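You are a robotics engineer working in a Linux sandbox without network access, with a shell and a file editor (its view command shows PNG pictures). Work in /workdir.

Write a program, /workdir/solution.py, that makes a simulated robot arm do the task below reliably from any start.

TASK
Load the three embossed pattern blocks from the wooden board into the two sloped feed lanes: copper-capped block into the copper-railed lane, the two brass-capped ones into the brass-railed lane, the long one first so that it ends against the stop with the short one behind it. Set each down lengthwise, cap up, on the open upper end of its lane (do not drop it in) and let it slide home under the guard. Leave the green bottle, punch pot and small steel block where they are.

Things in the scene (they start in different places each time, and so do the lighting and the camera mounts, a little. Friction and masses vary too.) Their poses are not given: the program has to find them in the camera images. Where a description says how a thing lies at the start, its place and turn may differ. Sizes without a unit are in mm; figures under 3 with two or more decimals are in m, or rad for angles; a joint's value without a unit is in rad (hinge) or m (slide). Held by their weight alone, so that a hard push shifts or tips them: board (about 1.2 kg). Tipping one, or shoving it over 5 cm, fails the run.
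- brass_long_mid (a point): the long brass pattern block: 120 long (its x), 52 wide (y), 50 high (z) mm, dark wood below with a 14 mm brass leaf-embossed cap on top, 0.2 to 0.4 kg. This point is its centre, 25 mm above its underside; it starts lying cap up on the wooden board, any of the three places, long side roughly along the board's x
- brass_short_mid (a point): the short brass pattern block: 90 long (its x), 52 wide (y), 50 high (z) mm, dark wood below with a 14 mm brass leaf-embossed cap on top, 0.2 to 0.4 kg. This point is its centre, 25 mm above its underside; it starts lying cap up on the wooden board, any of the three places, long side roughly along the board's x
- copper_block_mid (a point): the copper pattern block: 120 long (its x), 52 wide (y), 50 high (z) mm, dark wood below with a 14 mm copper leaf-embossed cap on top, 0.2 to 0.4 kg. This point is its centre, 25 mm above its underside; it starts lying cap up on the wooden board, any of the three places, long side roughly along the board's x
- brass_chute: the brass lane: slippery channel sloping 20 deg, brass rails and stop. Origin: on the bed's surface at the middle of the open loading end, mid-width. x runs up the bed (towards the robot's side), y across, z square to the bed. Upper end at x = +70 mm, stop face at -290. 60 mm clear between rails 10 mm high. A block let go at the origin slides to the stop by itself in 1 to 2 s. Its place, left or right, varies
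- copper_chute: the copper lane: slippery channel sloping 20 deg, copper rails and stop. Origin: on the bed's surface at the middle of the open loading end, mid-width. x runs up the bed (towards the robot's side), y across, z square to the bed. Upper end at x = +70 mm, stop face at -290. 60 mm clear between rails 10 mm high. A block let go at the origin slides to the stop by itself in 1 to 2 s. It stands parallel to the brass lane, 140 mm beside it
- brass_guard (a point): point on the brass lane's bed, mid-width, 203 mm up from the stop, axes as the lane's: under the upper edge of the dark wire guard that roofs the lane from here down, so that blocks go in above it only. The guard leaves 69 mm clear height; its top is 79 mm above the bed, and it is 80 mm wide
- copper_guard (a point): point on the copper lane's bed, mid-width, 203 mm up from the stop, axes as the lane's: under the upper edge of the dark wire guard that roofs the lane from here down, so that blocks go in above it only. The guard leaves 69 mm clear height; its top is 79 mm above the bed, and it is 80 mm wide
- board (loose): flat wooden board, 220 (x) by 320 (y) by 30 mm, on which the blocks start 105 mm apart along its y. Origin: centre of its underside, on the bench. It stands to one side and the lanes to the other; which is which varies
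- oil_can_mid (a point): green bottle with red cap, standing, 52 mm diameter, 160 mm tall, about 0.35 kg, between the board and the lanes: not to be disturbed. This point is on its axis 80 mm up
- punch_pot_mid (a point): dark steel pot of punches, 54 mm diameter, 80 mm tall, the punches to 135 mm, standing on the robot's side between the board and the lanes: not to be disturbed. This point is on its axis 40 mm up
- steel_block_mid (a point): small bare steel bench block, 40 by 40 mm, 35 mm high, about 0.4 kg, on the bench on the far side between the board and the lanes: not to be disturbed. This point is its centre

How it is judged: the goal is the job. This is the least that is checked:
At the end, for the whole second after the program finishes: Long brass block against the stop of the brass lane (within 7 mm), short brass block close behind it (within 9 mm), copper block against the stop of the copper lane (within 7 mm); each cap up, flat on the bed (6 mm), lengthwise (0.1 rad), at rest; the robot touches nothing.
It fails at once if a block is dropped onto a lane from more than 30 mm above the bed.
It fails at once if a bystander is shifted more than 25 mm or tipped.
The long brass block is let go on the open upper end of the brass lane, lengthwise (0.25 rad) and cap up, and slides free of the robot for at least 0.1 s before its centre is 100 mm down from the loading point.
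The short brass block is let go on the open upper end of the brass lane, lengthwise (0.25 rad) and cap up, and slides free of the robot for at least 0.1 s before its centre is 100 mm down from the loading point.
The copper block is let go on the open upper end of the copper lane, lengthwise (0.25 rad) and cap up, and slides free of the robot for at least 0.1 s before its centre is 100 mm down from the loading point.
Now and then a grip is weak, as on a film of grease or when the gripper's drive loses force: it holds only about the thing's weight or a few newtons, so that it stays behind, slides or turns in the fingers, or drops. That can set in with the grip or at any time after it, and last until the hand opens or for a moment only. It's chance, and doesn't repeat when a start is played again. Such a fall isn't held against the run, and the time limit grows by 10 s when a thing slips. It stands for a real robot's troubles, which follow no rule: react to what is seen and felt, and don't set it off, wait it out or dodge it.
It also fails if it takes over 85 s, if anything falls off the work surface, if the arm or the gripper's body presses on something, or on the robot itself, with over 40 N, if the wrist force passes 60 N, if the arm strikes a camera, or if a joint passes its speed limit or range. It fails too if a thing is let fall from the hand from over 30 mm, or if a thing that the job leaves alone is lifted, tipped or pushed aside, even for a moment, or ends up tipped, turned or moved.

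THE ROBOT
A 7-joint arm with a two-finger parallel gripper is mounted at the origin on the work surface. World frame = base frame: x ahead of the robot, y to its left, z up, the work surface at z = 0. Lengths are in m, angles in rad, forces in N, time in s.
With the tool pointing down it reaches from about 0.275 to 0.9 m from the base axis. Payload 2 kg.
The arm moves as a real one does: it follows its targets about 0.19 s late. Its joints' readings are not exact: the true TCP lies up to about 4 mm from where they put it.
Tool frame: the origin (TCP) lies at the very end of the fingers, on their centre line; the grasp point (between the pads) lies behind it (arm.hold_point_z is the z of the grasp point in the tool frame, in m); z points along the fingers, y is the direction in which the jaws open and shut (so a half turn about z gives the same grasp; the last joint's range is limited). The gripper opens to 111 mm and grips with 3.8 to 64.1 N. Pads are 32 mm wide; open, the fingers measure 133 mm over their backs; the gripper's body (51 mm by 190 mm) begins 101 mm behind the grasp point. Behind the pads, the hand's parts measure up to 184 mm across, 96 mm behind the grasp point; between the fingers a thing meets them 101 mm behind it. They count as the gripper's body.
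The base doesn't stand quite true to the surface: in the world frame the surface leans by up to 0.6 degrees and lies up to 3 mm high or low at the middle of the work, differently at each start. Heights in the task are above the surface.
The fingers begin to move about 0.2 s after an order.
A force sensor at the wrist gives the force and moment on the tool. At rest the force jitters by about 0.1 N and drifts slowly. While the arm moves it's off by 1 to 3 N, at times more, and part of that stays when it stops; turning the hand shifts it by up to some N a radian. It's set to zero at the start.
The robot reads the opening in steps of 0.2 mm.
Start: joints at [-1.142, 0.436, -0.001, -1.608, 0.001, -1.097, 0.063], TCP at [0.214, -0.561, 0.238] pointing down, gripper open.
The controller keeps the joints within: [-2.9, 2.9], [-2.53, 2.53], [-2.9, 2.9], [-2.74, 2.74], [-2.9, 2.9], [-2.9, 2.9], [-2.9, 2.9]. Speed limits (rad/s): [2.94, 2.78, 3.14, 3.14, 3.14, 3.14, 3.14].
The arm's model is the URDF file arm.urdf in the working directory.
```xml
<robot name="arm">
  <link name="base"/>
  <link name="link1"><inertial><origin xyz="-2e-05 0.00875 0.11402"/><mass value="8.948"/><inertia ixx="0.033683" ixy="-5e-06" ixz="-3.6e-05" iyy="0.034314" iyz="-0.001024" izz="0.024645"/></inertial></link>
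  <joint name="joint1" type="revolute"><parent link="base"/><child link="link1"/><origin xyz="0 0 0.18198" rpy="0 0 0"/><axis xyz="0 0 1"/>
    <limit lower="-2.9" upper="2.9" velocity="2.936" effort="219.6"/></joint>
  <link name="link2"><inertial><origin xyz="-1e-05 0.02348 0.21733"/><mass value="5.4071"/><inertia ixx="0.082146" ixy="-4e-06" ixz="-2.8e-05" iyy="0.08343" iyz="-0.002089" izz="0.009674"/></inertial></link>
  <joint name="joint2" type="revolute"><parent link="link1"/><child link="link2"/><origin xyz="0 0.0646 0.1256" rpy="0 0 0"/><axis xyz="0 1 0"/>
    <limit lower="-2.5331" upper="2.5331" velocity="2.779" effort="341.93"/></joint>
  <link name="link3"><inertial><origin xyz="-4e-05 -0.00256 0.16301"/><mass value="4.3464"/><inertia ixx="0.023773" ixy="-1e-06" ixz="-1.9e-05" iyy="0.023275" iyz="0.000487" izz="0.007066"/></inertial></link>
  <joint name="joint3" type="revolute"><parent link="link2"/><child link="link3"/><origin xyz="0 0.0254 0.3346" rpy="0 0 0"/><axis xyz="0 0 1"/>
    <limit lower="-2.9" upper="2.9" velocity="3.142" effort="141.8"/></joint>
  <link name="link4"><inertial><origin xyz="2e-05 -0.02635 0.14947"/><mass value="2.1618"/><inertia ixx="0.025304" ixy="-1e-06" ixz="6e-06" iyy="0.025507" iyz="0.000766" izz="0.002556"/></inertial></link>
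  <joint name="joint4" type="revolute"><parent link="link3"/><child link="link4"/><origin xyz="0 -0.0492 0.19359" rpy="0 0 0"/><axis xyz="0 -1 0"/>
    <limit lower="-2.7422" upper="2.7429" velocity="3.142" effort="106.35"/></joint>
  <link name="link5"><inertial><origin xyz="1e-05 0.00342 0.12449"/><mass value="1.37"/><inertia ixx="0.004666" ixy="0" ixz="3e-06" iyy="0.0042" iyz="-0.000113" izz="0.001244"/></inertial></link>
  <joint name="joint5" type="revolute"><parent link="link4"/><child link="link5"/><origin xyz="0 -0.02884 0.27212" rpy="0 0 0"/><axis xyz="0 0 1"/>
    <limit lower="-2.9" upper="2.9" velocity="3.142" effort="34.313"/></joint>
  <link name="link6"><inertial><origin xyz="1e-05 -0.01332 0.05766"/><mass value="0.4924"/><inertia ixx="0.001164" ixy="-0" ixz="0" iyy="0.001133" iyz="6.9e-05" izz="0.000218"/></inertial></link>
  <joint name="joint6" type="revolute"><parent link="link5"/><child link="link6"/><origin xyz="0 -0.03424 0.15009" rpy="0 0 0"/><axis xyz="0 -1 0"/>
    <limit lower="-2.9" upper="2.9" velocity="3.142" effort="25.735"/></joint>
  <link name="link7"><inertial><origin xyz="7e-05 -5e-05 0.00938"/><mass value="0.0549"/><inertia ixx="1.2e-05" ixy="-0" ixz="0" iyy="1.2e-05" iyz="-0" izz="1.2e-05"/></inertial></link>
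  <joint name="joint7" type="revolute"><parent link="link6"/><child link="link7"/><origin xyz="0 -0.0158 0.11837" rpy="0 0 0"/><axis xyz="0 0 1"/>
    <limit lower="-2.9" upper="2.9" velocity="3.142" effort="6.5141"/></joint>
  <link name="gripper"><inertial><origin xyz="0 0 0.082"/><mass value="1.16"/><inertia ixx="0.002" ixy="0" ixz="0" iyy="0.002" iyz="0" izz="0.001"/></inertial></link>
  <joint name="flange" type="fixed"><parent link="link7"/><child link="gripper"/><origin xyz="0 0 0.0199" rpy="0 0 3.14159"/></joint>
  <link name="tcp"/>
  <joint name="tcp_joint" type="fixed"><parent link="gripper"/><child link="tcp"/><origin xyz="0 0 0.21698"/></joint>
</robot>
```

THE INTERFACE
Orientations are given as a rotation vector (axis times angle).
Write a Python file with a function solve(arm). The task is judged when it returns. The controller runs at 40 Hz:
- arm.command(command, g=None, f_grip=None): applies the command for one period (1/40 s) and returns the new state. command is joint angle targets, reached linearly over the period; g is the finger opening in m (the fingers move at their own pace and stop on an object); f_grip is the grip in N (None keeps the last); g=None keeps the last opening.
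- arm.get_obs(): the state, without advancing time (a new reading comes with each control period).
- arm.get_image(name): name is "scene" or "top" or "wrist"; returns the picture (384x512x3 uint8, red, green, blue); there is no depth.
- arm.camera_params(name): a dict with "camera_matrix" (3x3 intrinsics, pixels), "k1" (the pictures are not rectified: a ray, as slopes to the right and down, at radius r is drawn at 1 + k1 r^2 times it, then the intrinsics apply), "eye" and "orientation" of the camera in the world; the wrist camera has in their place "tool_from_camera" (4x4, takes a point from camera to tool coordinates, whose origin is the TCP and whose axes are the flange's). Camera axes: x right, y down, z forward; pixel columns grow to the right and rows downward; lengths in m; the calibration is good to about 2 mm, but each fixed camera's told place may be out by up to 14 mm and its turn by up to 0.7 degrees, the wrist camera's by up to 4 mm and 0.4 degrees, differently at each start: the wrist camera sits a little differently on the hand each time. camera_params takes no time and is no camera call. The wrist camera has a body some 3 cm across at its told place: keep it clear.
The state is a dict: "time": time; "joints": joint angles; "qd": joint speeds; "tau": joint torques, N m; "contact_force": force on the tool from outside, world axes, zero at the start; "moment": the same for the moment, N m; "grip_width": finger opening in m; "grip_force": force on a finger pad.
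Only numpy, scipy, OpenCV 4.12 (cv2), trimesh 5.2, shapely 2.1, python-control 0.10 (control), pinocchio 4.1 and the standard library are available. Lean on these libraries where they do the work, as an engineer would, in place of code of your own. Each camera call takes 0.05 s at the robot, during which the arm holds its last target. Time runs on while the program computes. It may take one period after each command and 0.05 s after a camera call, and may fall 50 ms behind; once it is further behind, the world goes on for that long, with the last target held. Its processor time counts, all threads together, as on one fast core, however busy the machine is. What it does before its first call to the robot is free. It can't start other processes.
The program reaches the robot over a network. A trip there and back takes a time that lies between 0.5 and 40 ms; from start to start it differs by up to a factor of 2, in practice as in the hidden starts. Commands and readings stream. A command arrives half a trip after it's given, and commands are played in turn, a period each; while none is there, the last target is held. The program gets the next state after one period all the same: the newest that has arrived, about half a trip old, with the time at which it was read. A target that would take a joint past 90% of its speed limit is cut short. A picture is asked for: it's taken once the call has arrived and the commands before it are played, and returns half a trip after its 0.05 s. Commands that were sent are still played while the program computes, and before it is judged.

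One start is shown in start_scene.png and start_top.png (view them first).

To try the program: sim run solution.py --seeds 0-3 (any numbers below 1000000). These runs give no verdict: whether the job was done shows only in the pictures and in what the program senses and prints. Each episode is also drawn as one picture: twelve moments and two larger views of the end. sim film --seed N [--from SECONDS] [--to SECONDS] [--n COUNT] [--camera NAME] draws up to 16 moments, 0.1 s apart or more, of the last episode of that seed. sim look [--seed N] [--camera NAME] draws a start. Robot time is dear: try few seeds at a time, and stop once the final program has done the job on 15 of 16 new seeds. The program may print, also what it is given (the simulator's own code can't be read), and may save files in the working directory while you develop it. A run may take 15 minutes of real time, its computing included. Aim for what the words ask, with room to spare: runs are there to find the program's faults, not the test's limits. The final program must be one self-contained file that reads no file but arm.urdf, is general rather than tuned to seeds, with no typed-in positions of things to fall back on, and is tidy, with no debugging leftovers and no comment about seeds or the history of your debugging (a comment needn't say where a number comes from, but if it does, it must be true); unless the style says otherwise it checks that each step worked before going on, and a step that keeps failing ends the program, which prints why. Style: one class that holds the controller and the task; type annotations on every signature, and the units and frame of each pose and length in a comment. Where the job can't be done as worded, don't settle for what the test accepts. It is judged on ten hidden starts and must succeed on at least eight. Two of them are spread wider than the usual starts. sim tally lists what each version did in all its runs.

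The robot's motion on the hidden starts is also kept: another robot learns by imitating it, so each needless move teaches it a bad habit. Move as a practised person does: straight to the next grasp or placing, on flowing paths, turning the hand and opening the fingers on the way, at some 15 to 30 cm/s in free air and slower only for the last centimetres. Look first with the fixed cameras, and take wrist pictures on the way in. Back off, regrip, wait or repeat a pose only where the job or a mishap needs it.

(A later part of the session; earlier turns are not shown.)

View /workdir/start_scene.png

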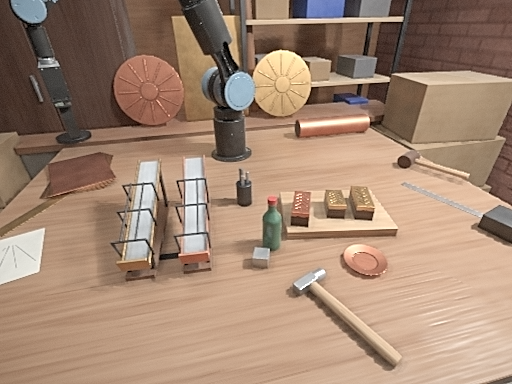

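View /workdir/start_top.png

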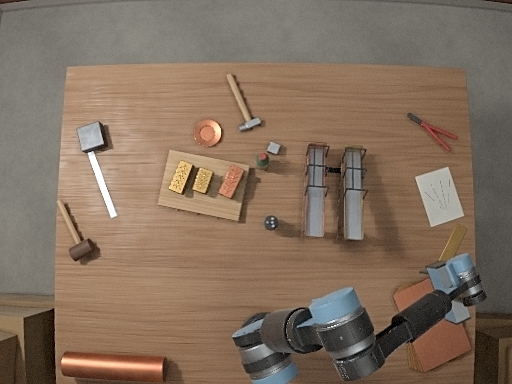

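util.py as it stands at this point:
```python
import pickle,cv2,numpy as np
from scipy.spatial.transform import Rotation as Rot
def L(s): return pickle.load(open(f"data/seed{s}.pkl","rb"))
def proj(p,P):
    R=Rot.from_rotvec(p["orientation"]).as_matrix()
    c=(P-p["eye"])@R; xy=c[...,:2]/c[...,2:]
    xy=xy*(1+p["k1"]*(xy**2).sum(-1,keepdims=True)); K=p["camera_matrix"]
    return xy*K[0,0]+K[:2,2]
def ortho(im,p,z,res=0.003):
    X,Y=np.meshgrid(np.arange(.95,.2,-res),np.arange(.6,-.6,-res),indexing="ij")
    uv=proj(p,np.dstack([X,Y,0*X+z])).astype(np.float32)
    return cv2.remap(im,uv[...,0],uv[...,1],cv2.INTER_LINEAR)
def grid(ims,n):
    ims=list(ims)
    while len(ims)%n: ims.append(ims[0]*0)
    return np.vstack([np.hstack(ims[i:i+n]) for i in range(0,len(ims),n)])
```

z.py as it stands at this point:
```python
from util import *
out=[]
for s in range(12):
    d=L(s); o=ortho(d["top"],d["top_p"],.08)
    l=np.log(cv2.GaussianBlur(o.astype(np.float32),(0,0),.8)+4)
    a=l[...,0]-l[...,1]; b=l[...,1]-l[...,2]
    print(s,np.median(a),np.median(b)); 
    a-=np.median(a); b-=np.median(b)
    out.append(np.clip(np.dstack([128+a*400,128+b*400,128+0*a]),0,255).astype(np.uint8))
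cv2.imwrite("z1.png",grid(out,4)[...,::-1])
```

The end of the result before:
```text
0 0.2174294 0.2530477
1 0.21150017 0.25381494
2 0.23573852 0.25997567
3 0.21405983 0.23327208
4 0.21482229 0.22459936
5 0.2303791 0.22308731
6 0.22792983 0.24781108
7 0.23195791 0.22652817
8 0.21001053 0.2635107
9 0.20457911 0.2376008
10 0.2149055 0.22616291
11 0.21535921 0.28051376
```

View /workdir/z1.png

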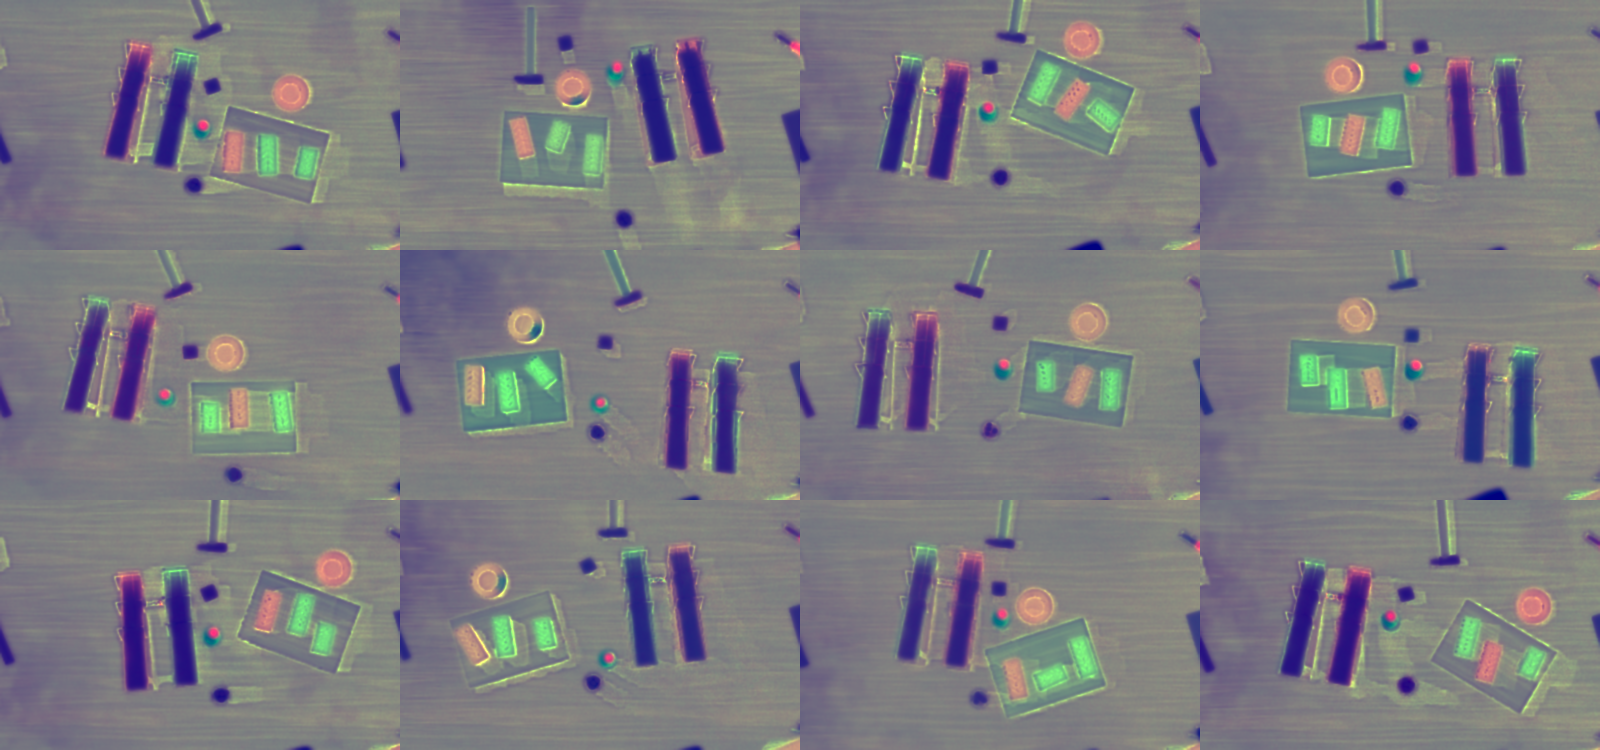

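```bash
cd /workdir; cat > rec.txt <<'E'

class _Rec:
    def __init__(s,arm):
        s.a=arm; s.hold_point_z=arm.hold_point_z; s.log=[]; s.ims=[]; s.MotionError=arm.MotionError
        s.cams={}
    def command(s,q,g=None,f_grip=None):
        o=s.a.command(q,g=g,f_grip=f_grip); s.log.append((np.array(q),g,f_grip,o)); return o
    def get_obs(s): return s.a.get_obs()
    def camera_params(s,n):
        s.cams[n]=s.a.camera_params(n); return s.cams[n]
    def get_image(s,n):
        o0=s.a.get_obs(); im=s.a.get_image(n); s.ims.append((n,im,len(s.log),o0,s.a.get_obs())); return im
_solve=solve
NOTES=[]
def solve(arm):
    import pickle,os,zlib
    r=_Rec(arm)
    try: _solve(r)
    finally:
        for n in("top","scene","wrist"): r.camera_params(n)
        key="%08x"%zlib.crc32(r.cams["top"]["eye"].tobytes())
        print("key",key)
        pickle.dump(dict(log=r.log,ims=r.ims,cams=r.cams,notes=NOTES),open(f"data/r_{key}.pkl","wb"))
E
cat > run.sh <<'E'
#!/bin/bash
# usage: run.sh prog a-b
cat $1 rec.txt > _dev.py
sim run _dev.py --seeds $2 $3 > _out.txt 2>&1; cat _out.txt
python3 - <<'P'
import re,os
seed=None
for l in open("_out.txt"):
    m=re.match(r"seed (\d+)",l)
    if m: seed=m.group(1)
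    m=re.search(r"key ([0-9a-f]{8})",l)
    if m: os.replace(f"data/r_{m.group(1)}.pkl",f"data/run{seed}.pkl")
P
E
chmod +x run.sh
cat > z.py <<'E'
from util import *
for s in (1,2,10):
    d=L(s)
    for z in (.08,.15):
        o=ortho(d["top"],d["top_p"],z)
        l=np.log(cv2.GaussianBlur(o.astype(np.float32),(0,0),.8)+4)
        a=l[...,0]-l[...,1]; b=l[...,1]-l[...,2]
        a-=np.median(a); b-=np.median(b)
        for nm,m in ((("brass",b-a>.24),("cop",a>.16)) if z<.1 else (("grey",a+b<-.3),)):
            for c in cv2.findContours(m.astype(np.uint8),cv2.RETR_EXTERNAL,cv2.CHAIN_APPROX_NONE)[0]:
                if cv2.contourArea(c)>300:
                    (u,v),(w,h),an=cv2.minAreaRect(c); print(s,nm,round(.95-v*.003,3),round(.6-u*.003,3),round(w*3),round(h*3),round(an))
E
python3 z.py
```

```text
1 cop 0.541 0.237 104 40 76
1 cop 0.697 0.087 71 93 63
1 grey 0.518 -0.561 198 72 90
1 grey 0.619 -0.151 319 60 78
1 grey 0.639 -0.286 313 59 77
2 cop 0.655 -0.215 40 112 36
2 cop 0.826 -0.243 100 91 67
2 grey 0.525 0.585 137 31 67
2 grey 0.539 -0.575 174 45 90
2 grey 0.564 0.152 56 303 10
2 grey 0.579 0.291 52 292 12
10 brass 0.481 -0.247 102 35 72
10 cop 0.416 -0.043 99 36 77
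10 cop 0.622 -0.099 84 93 79
10 grey 0.516 -0.572 183 51 90
10 grey 0.588 0.107 51 277 10
10 grey 0.604 0.245 45 269 11
```

```bash
cd /workdir; cat > ex.py <<'E'
import numpy as np, pinocchio as pin
from scipy.spatial.transform import Rotation as Rot
M=pin.buildModelFromUrdf("arm.urdf"); D=M.createData(); F=M.getFrameId("tcp")
def fk(q):
    pin.framesForwardKinematics(M,D,q); return D.oMf[F].homogeneous.copy()
def T(p):
    X=np.eye(4); X[:3,3]=p[:3]; X[:3,:3]=Rot.from_euler("ZYX",p[3:]).as_matrix()@np.diag([1,-1,-1]); return X
def ik(p,q):
    X=T(p); q=q.copy()
    for i in range(6):
        C=fk(q); e=np.r_[X[:3,3]-C[:3,3],pin.log3(X[:3,:3]@C[:3,:3].T)]
        J=pin.computeFrameJacobian(M,D,q,F,pin.LOCAL_WORLD_ALIGNED)
        J=np.vstack([J,[0,0,1,0,0,0,0]]); q+=np.linalg.solve(J,np.r_[e,-q[2]])
    return q
def solve(arm):
    q=arm.get_obs()["joints"]; X=fk(q)
    p=np.r_[X[:3,3],Rot.from_matrix(X[:3,:3]@np.diag([1,-1,-1])).as_euler("ZYX")]; print(p)
    arm.get_image("top");arm.get_image("scene");arm.get_image("wrist")
    def go(g,t,w=None,pics=(),end=True):
        nonlocal p,q
        g=np.array(g,float); n=int(t*40)
        for i in range(1,n+1):
            s=i/n; s=s**3*(10-15*s+6*s*s); q=ik(p+(g-p)*s,q); arm.command(q,g=w)
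            if i in pics: arm.get_image("wrist")
        p=g
        if end:
            for i in range(16): o=arm.command(q)
            print(q.round(2),((fk(o["joints"])-T(p))[:3,3]*1000).round(2),o["contact_force"].round(2)); arm.get_image("wrist")
    go([.6,-.2,.3,-.6,0,0],2.2,.08)
    go([.655,-.215,.2,-.6,0,0],1)
    go([.655,-.215,.13,-.6,0,0],1)
    go([.6,-.2,.3,-.4,0,0],1,end=False)
    go([.5,.17,.33,-.19,.35,0],2,pics=(40,50,60,70))
    go([.49,.17,.26,-.19,.35,0],1,.052)
    go([.48,.17,.22,-.19,.35,0],1)
    go([.50,.30,.27,-.19,.35,0],1.2,pics=(20,30,))
    arm.get_image("scene");arm.get_image("top")
E
./run.sh ex.py 2-2; cat > z.py <<'E'
from util import *
r=pickle.load(open("data/run2.pkl","rb"))
cv2.imwrite("z1.png",grid([i[1] for i in r["ims"][3:]],4)[...,::-1])
for n,im,k,o0,o1 in r["ims"]: print(n,k,o0["time"],o1["time"], r["log"][min(k,len(r["log"])-1)][3]["time"])
import matplotlib.pyplot as plt
t=np.array([l[3]["time"] for l in r["log"]]); qc=np.array([l[0] for l in r["log"]]); q=np.array([l[3]["joints"] for l in r["log"]])
f,a=plt.subplots(3,figsize=(14,10)); a[0].plot(t,qc[:,0],t,q[:,0]); a[1].plot(t,[l[3]["contact_force"] for l in r["log"]]); a[2].plot(t,[l[3]["grip_width"] for l in r["log"]]); plt.savefig("z2.png")
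E
python3 z.py
```

View /workdir/z1.png

View /workdir/z2.png

```text
seed 2: ran (15.67 s)
  peaks (forces smoothed over 0.04 s; joint_speed as a share of its limit): {'wrist_N': 1.33, 'joint_speed': 0.27}
  printed:
    [ 2.13967385e-01 -5.60032519e-01  2.37758636e-01 -1.20594368e+00
      1.51648654e-03  7.08361620e-05]
    [-0.26  0.45  0.   -1.43  0.   -1.26  0.34] [-0.37 -0.53  0.27] [ 0.36  0.77 -0.36]
    [-0.26  0.62  0.   -1.4   0.   -1.13  0.34] [0.18 0.18 1.51] [0.25 0.47 0.32]
    [-0.26  0.69  0.   -1.46 -0.   -0.99  0.34] [ 0.24 -0.13  0.73] [0.08 0.68 0.32]
    [ 0.29  0.45  0.   -1.39  0.16 -1.62  0.46] [ 0.11 -0.54  0.09] [ 0.24  1.16 -0.3 ]
    [ 0.3   0.48  0.   -1.51  0.16 -1.46  0.44] [0.2  0.01 0.39] [ 0.39  1.11 -0.23]
    [ 0.3   0.5   0.   -1.59  0.17 -1.36  0.43] [ 0.15 -0.01  0.24] [ 0.3   1.21 -0.58]
    [ 0.47  0.57  0.   -1.34  0.21 -1.51  0.62] [ 0.13 -0.78  0.06] [ 0.56  1.11 -0.45]
    key 54409434
seed 2 drawn, picture: /workdir/pics/film_13_2.png
1 run
top 0 0.0 0.0583 0.2083
scene 0 0.0583 0.1167 0.2083
wrist 0 0.1167 0.1833 0.2083
wrist 104 2.7833 2.8417 2.8667
wrist 160 4.2417 4.3083 4.3333
wrist 216 5.7083 5.775 5.8
wrist 296 7.775 7.8417 7.8667
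wrist 306 8.0917 8.1583 8.1833
wrist 316 8.4083 8.4667 8.4917
wrist 326 8.7167 8.7833 8.8083
wrist 352 9.4333 9.5 9.525
wrist 408 10.9 10.9667 10.9917
wrist 464 12.3667 12.4333 12.4583
wrist 484 12.9333 13.0 13.025
wrist 494 13.25 13.3167 13.3417
wrist 528 14.1667 14.2333 14.1667
scene 528 14.2333 14.2917 14.1667
top 528 14.2917 14.3583 14.1667
```

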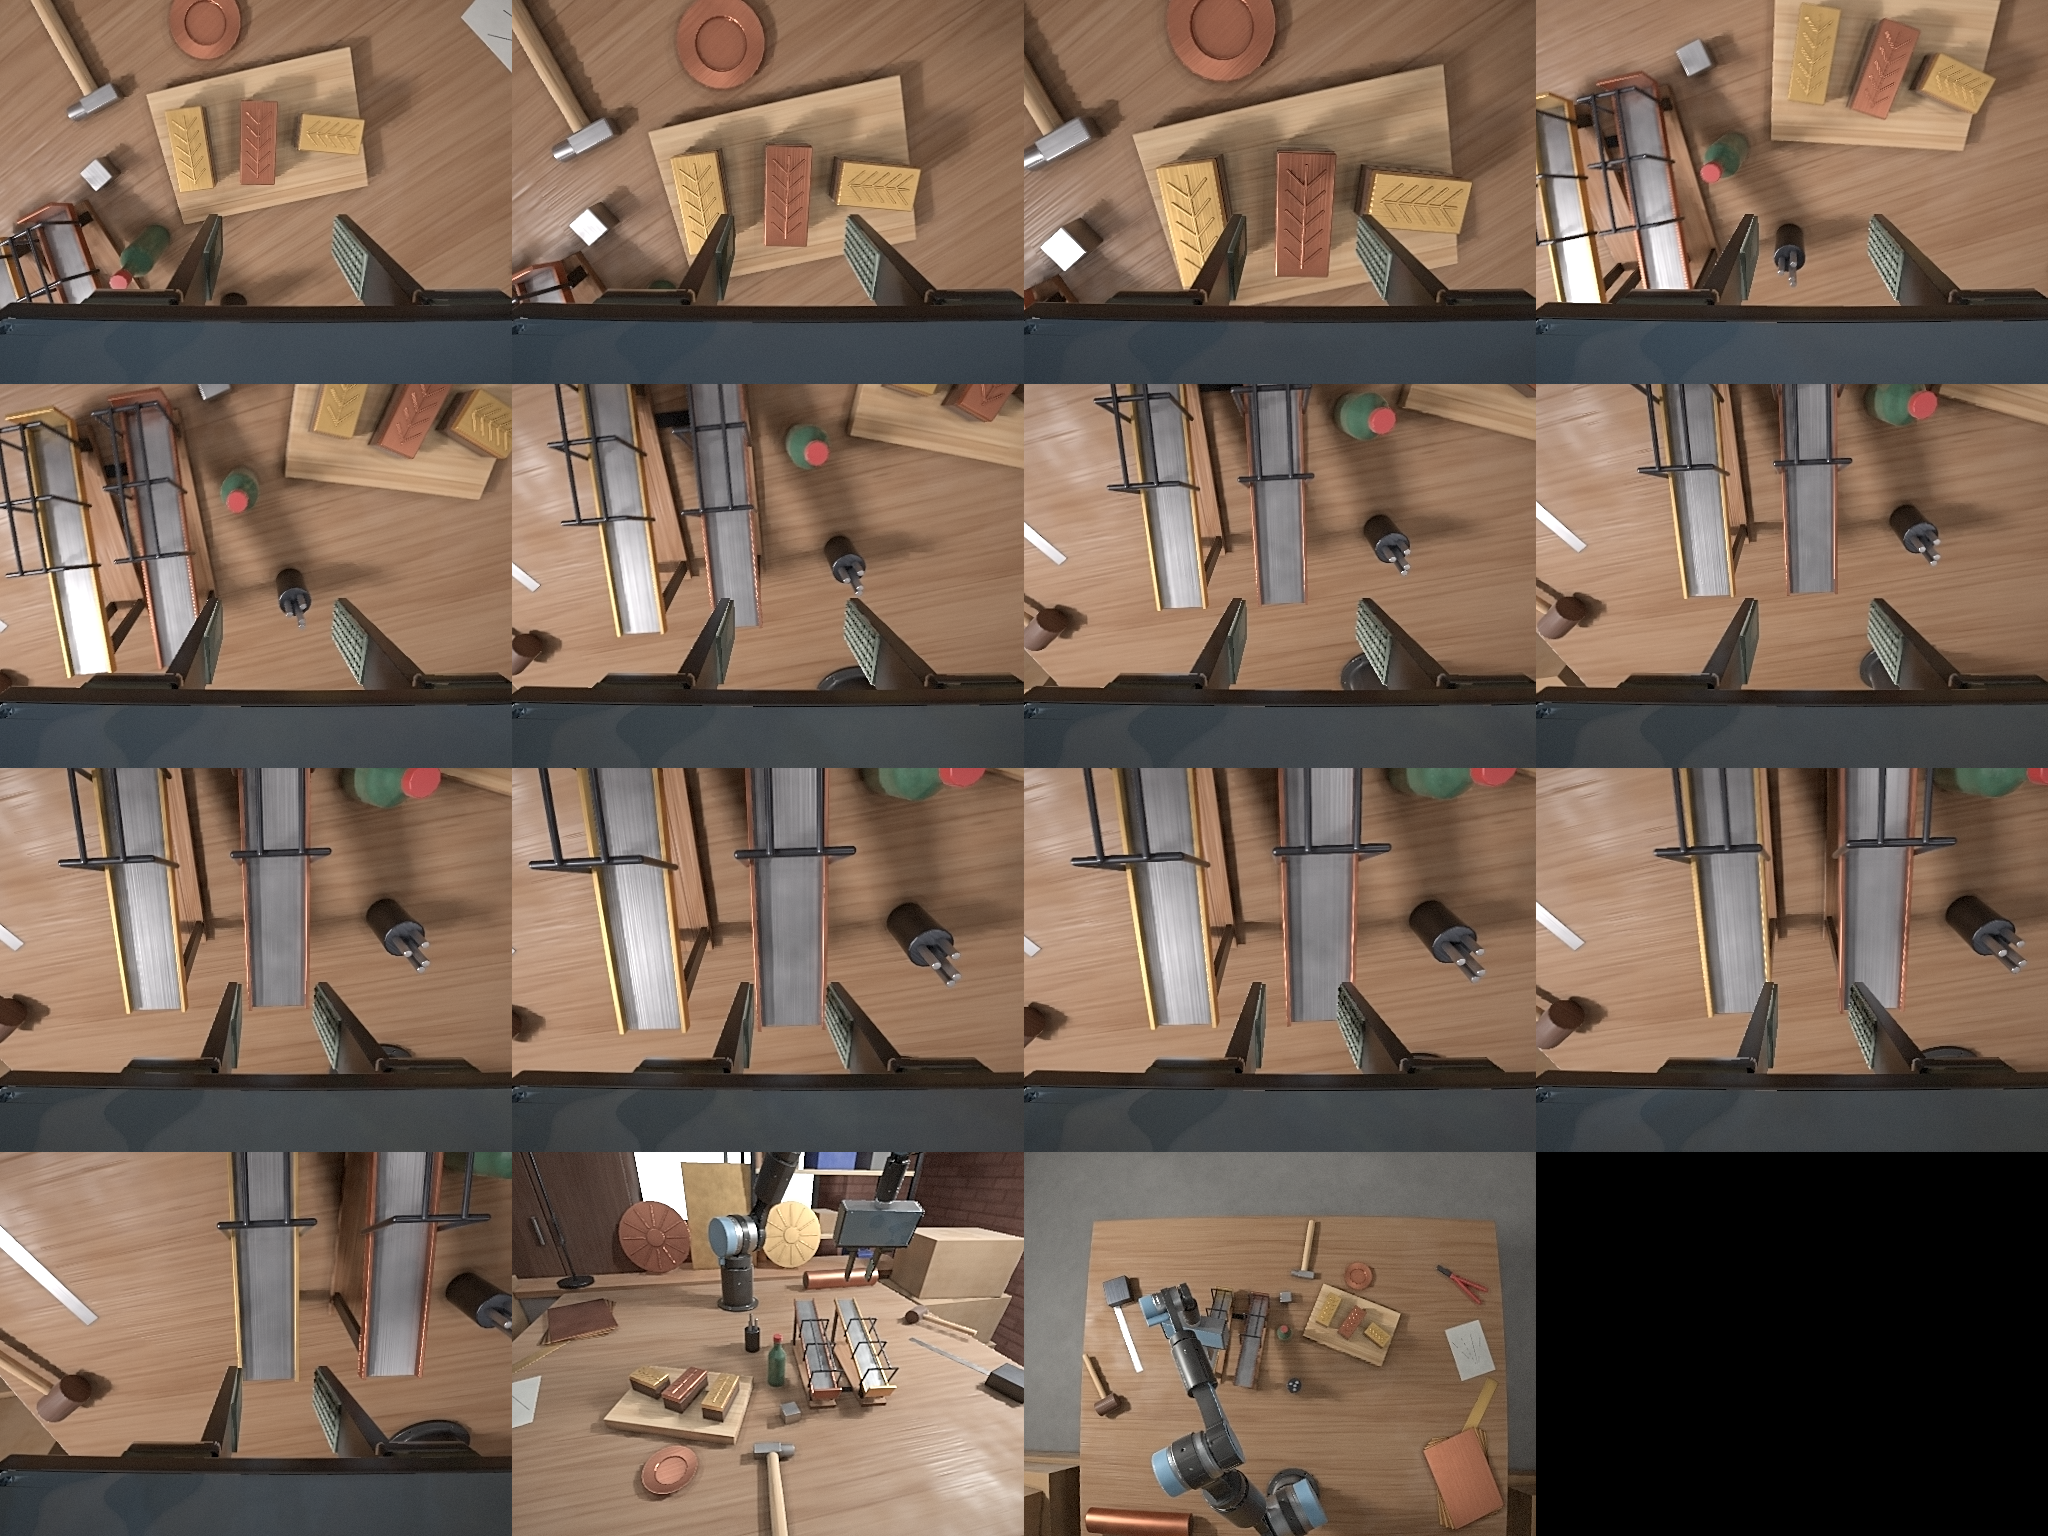

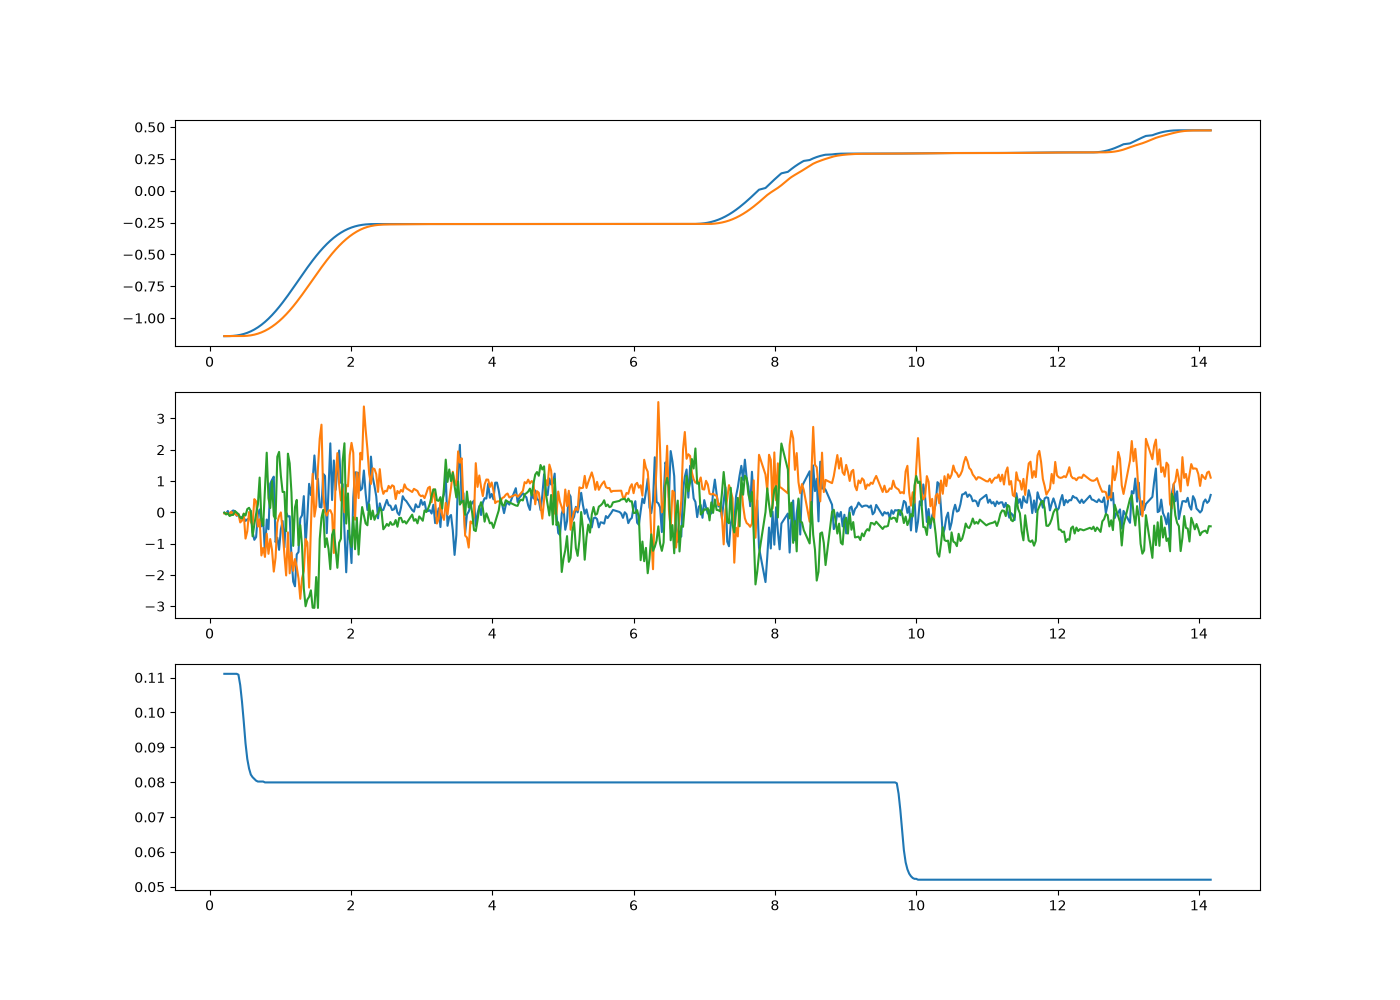

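```bash
cd /workdir; cat > z.py <<'E'
from util import *
r=pickle.load(open("data/run2.pkl","rb"))
def up(im,k=4): return cv2.resize(im,None,fx=k,fy=k,interpolation=cv2.INTER_CUBIC)
a=r["ims"][12][1][40:330,0:400]; b=r["ims"][5][1][130:310,100:500]
cv2.imwrite("z1.png",np.vstack([up(a),up(b)])[...,::-1])
def w(a):
    f=a.astype(float); return np.clip(100+2*(f[...,0]-f[...,2]),0,255).astype(np.uint8)
cv2.imwrite("z2.png",np.vstack([up(w(a),3),up(w(b),3)]))
E
python3 z.py
```

View /workdir/z1.png

View /workdir/z2.png

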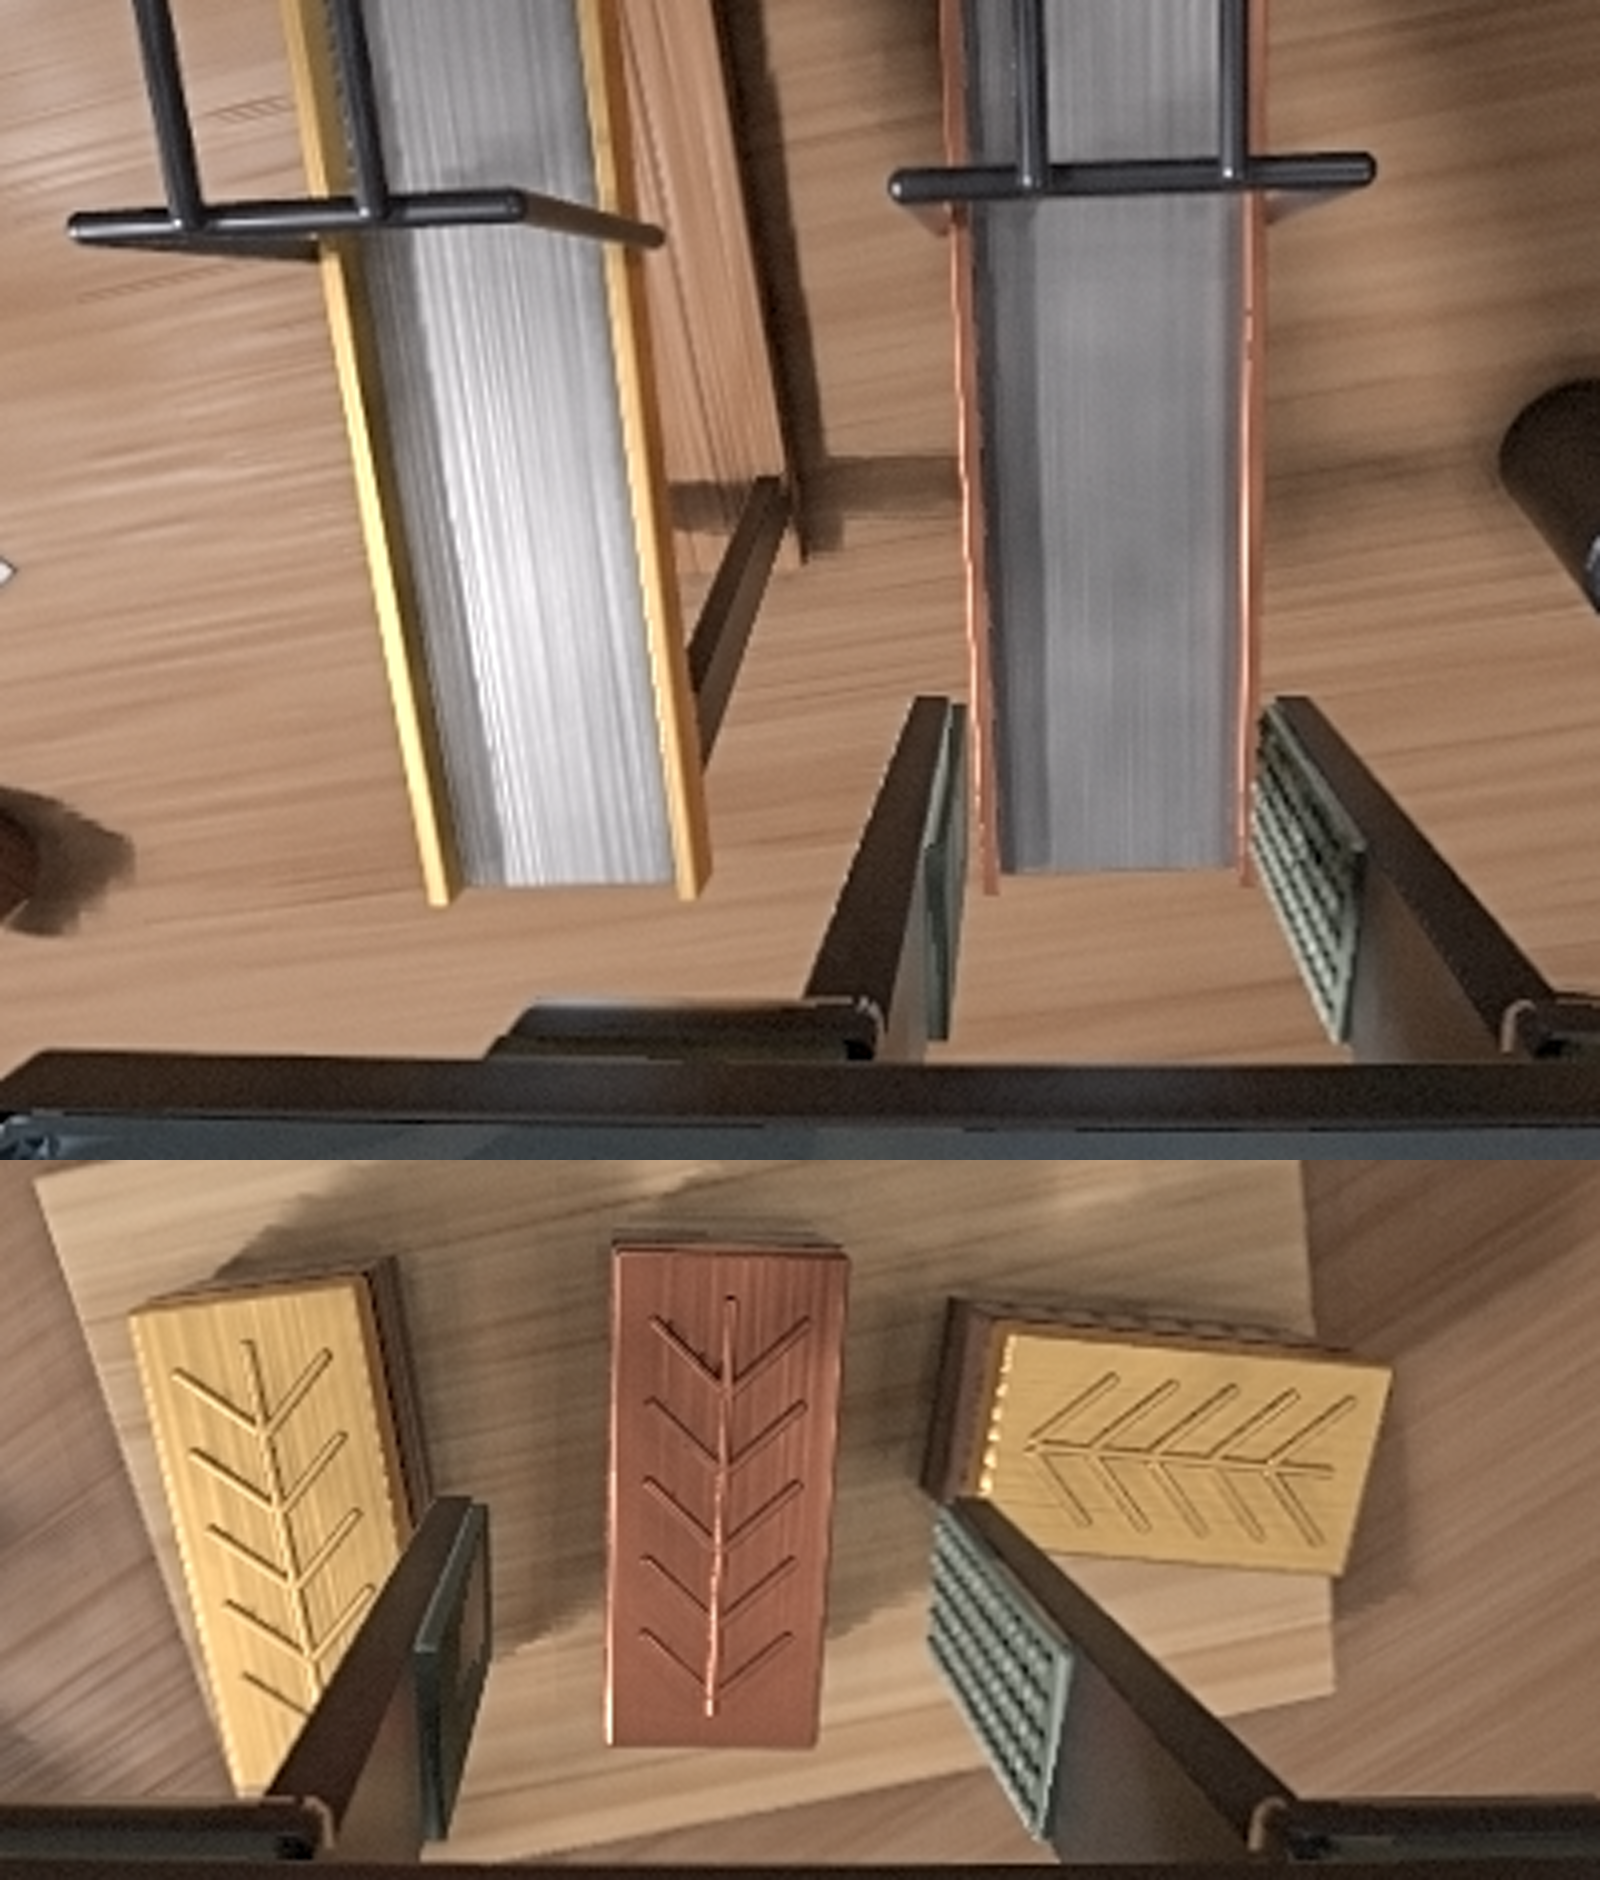

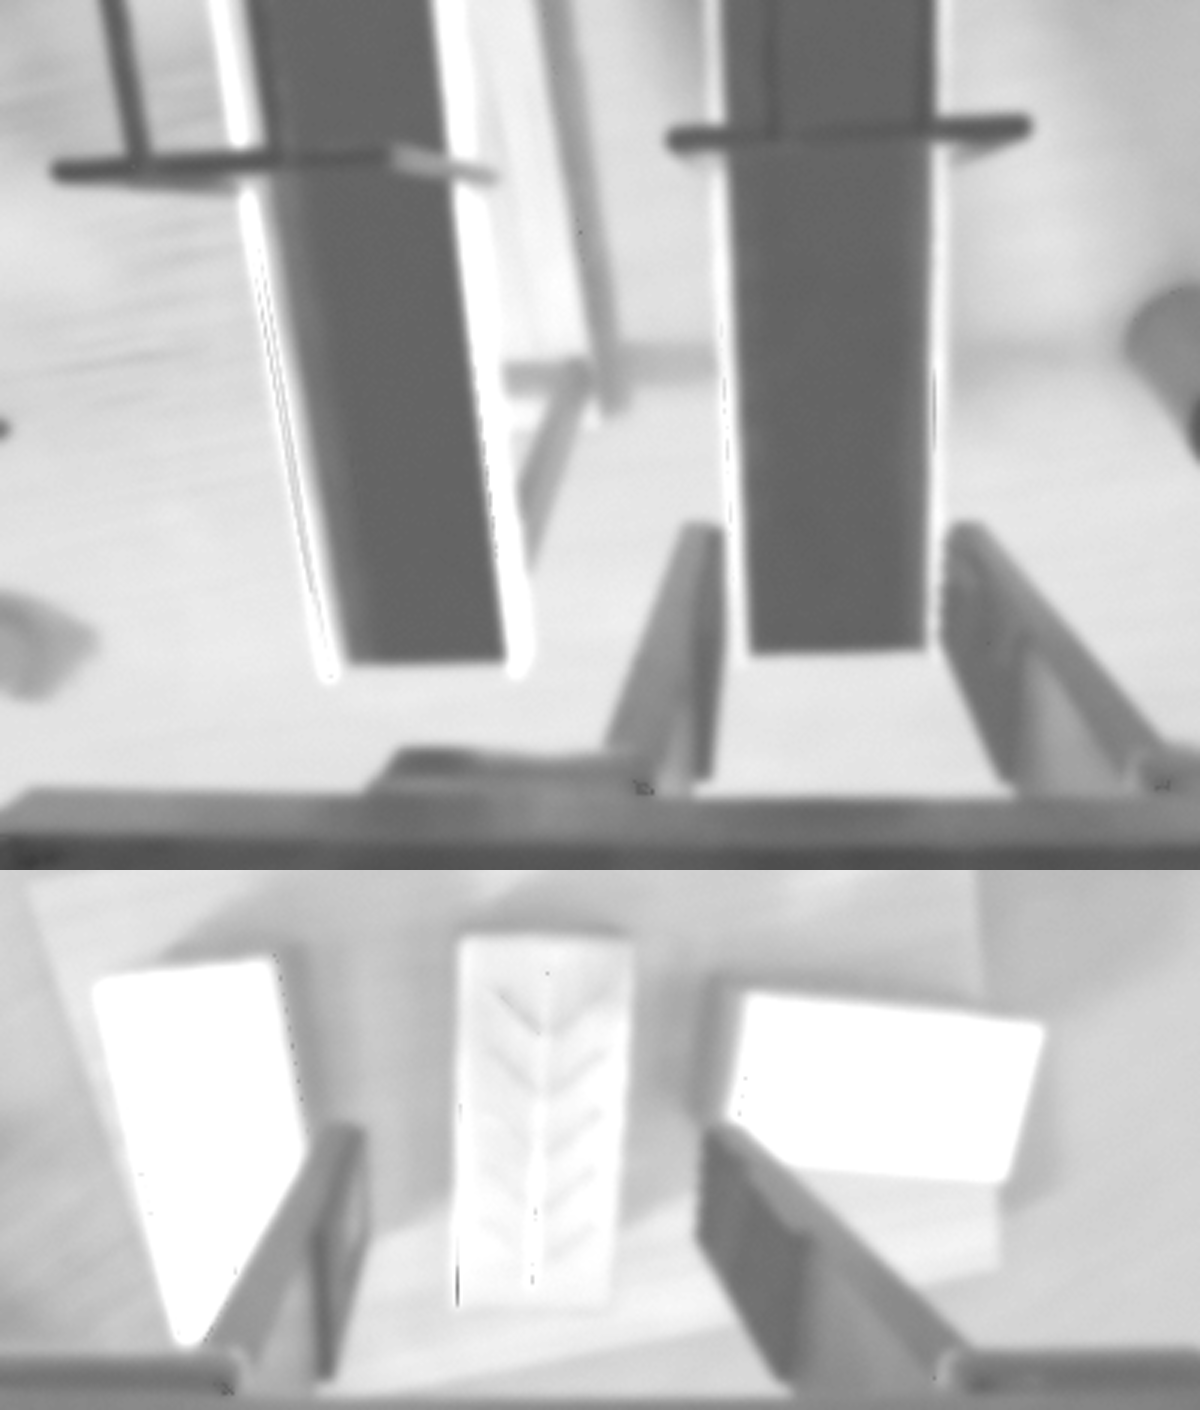

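```bash
cd /workdir; cat > z.py <<'E'
from util import *
def up(im,k=4): return cv2.resize(im,None,fx=k,fy=k,interpolation=cv2.INTER_CUBIC)
cv2.imwrite("z1.png",grid([up(L(s)["wrist"][190:330,0:512],2) for s in range(12)],2)[...,::-1])
p=L(0)["wrist_p"];T=p["tool_from_camera"];K=p["camera_matrix"]
def back(uv,x):
    xy=cv2.undistortPoints(np.array([[uv]],float),K,np.array([p["k1"],0,0,0]))[0,0]
    d=T[:3,:3]@np.r_[xy,1]; return (T[:3,3]+d*(x-T[0,3])/d[0])*1000
R=[]
for s in range(12):
    g=L(s)["wrist"][...,0].astype(float)
    out=[]
    rows=np.arange(228,280)
    for side in(0,1):
        cs=[]
        for v in rows:
            c=int(181-(v-214)*.84) if side==0 else int(367+(v-214)*1.22)
            pr=np.gradient(g[v,c-14:c+15])*(-1 if side==0 else 1); i=np.argmax(pr[1:-1])+1
            cs.append(c-14+i+.5*(pr[i-1]-pr[i+1])/(pr[i-1]-2*pr[i]+pr[i+1]))
        f=np.polyfit(rows,cs,1); c0=int(np.polyval(f,218))+(5 if side==0 else -7)
        pr=-np.gradient(g[200:228,c0-1:c0+2].mean(1)); i=np.argmax(pr[1:-1])+1; v0=200+i+.5*(pr[i-1]-pr[i+1])/(pr[i-1]-2*pr[i]+pr[i+1])
        out+=[np.polyval(f,v0),v0,np.polyval(f,280),280]
    pr=-np.gradient(g[285:325,250:290].mean(1)); out.append(285+np.argmax(pr))
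    R.append(out);print(np.round(out,1))
m=np.median(R,0);m=np.mean(R,0)
for x in(.014,.016,.018):
  print([back(m[i:i+2],x).round(1) for i in(0,2,4,6)])
print(back([270,m[8]],.0255))
E
python3 z.py
```

View /workdir/z1.png

```text
[192.5 213.9 126.2 280.  361.8 212.9 459.6 280.  307. ]
[183.5 212.7 122.7 280.  363.6 212.2 449.5 280.  304. ]
[186.9 213.5 133.1 280.  366.  213.8 451.9 280.  306. ]
/workdir/z.py:18: RuntimeWarning: divide by zero encountered in scalar divide
  cs.append(c-14+i+.5*(pr[i-1]-pr[i+1])/(pr[i-1]-2*pr[i]+pr[i+1]))
Traceback (most recent call last):
  File "/workdir/z.py", line 19, in <module>
    f=np.polyfit(rows,cs,1); c0=int(np.polyval(f,218))+(5 if side==0 else -7)
                                ~~~^^^^^^^^^^^^^^^^^^^
ValueError: cannot convert float NaN to integer
```

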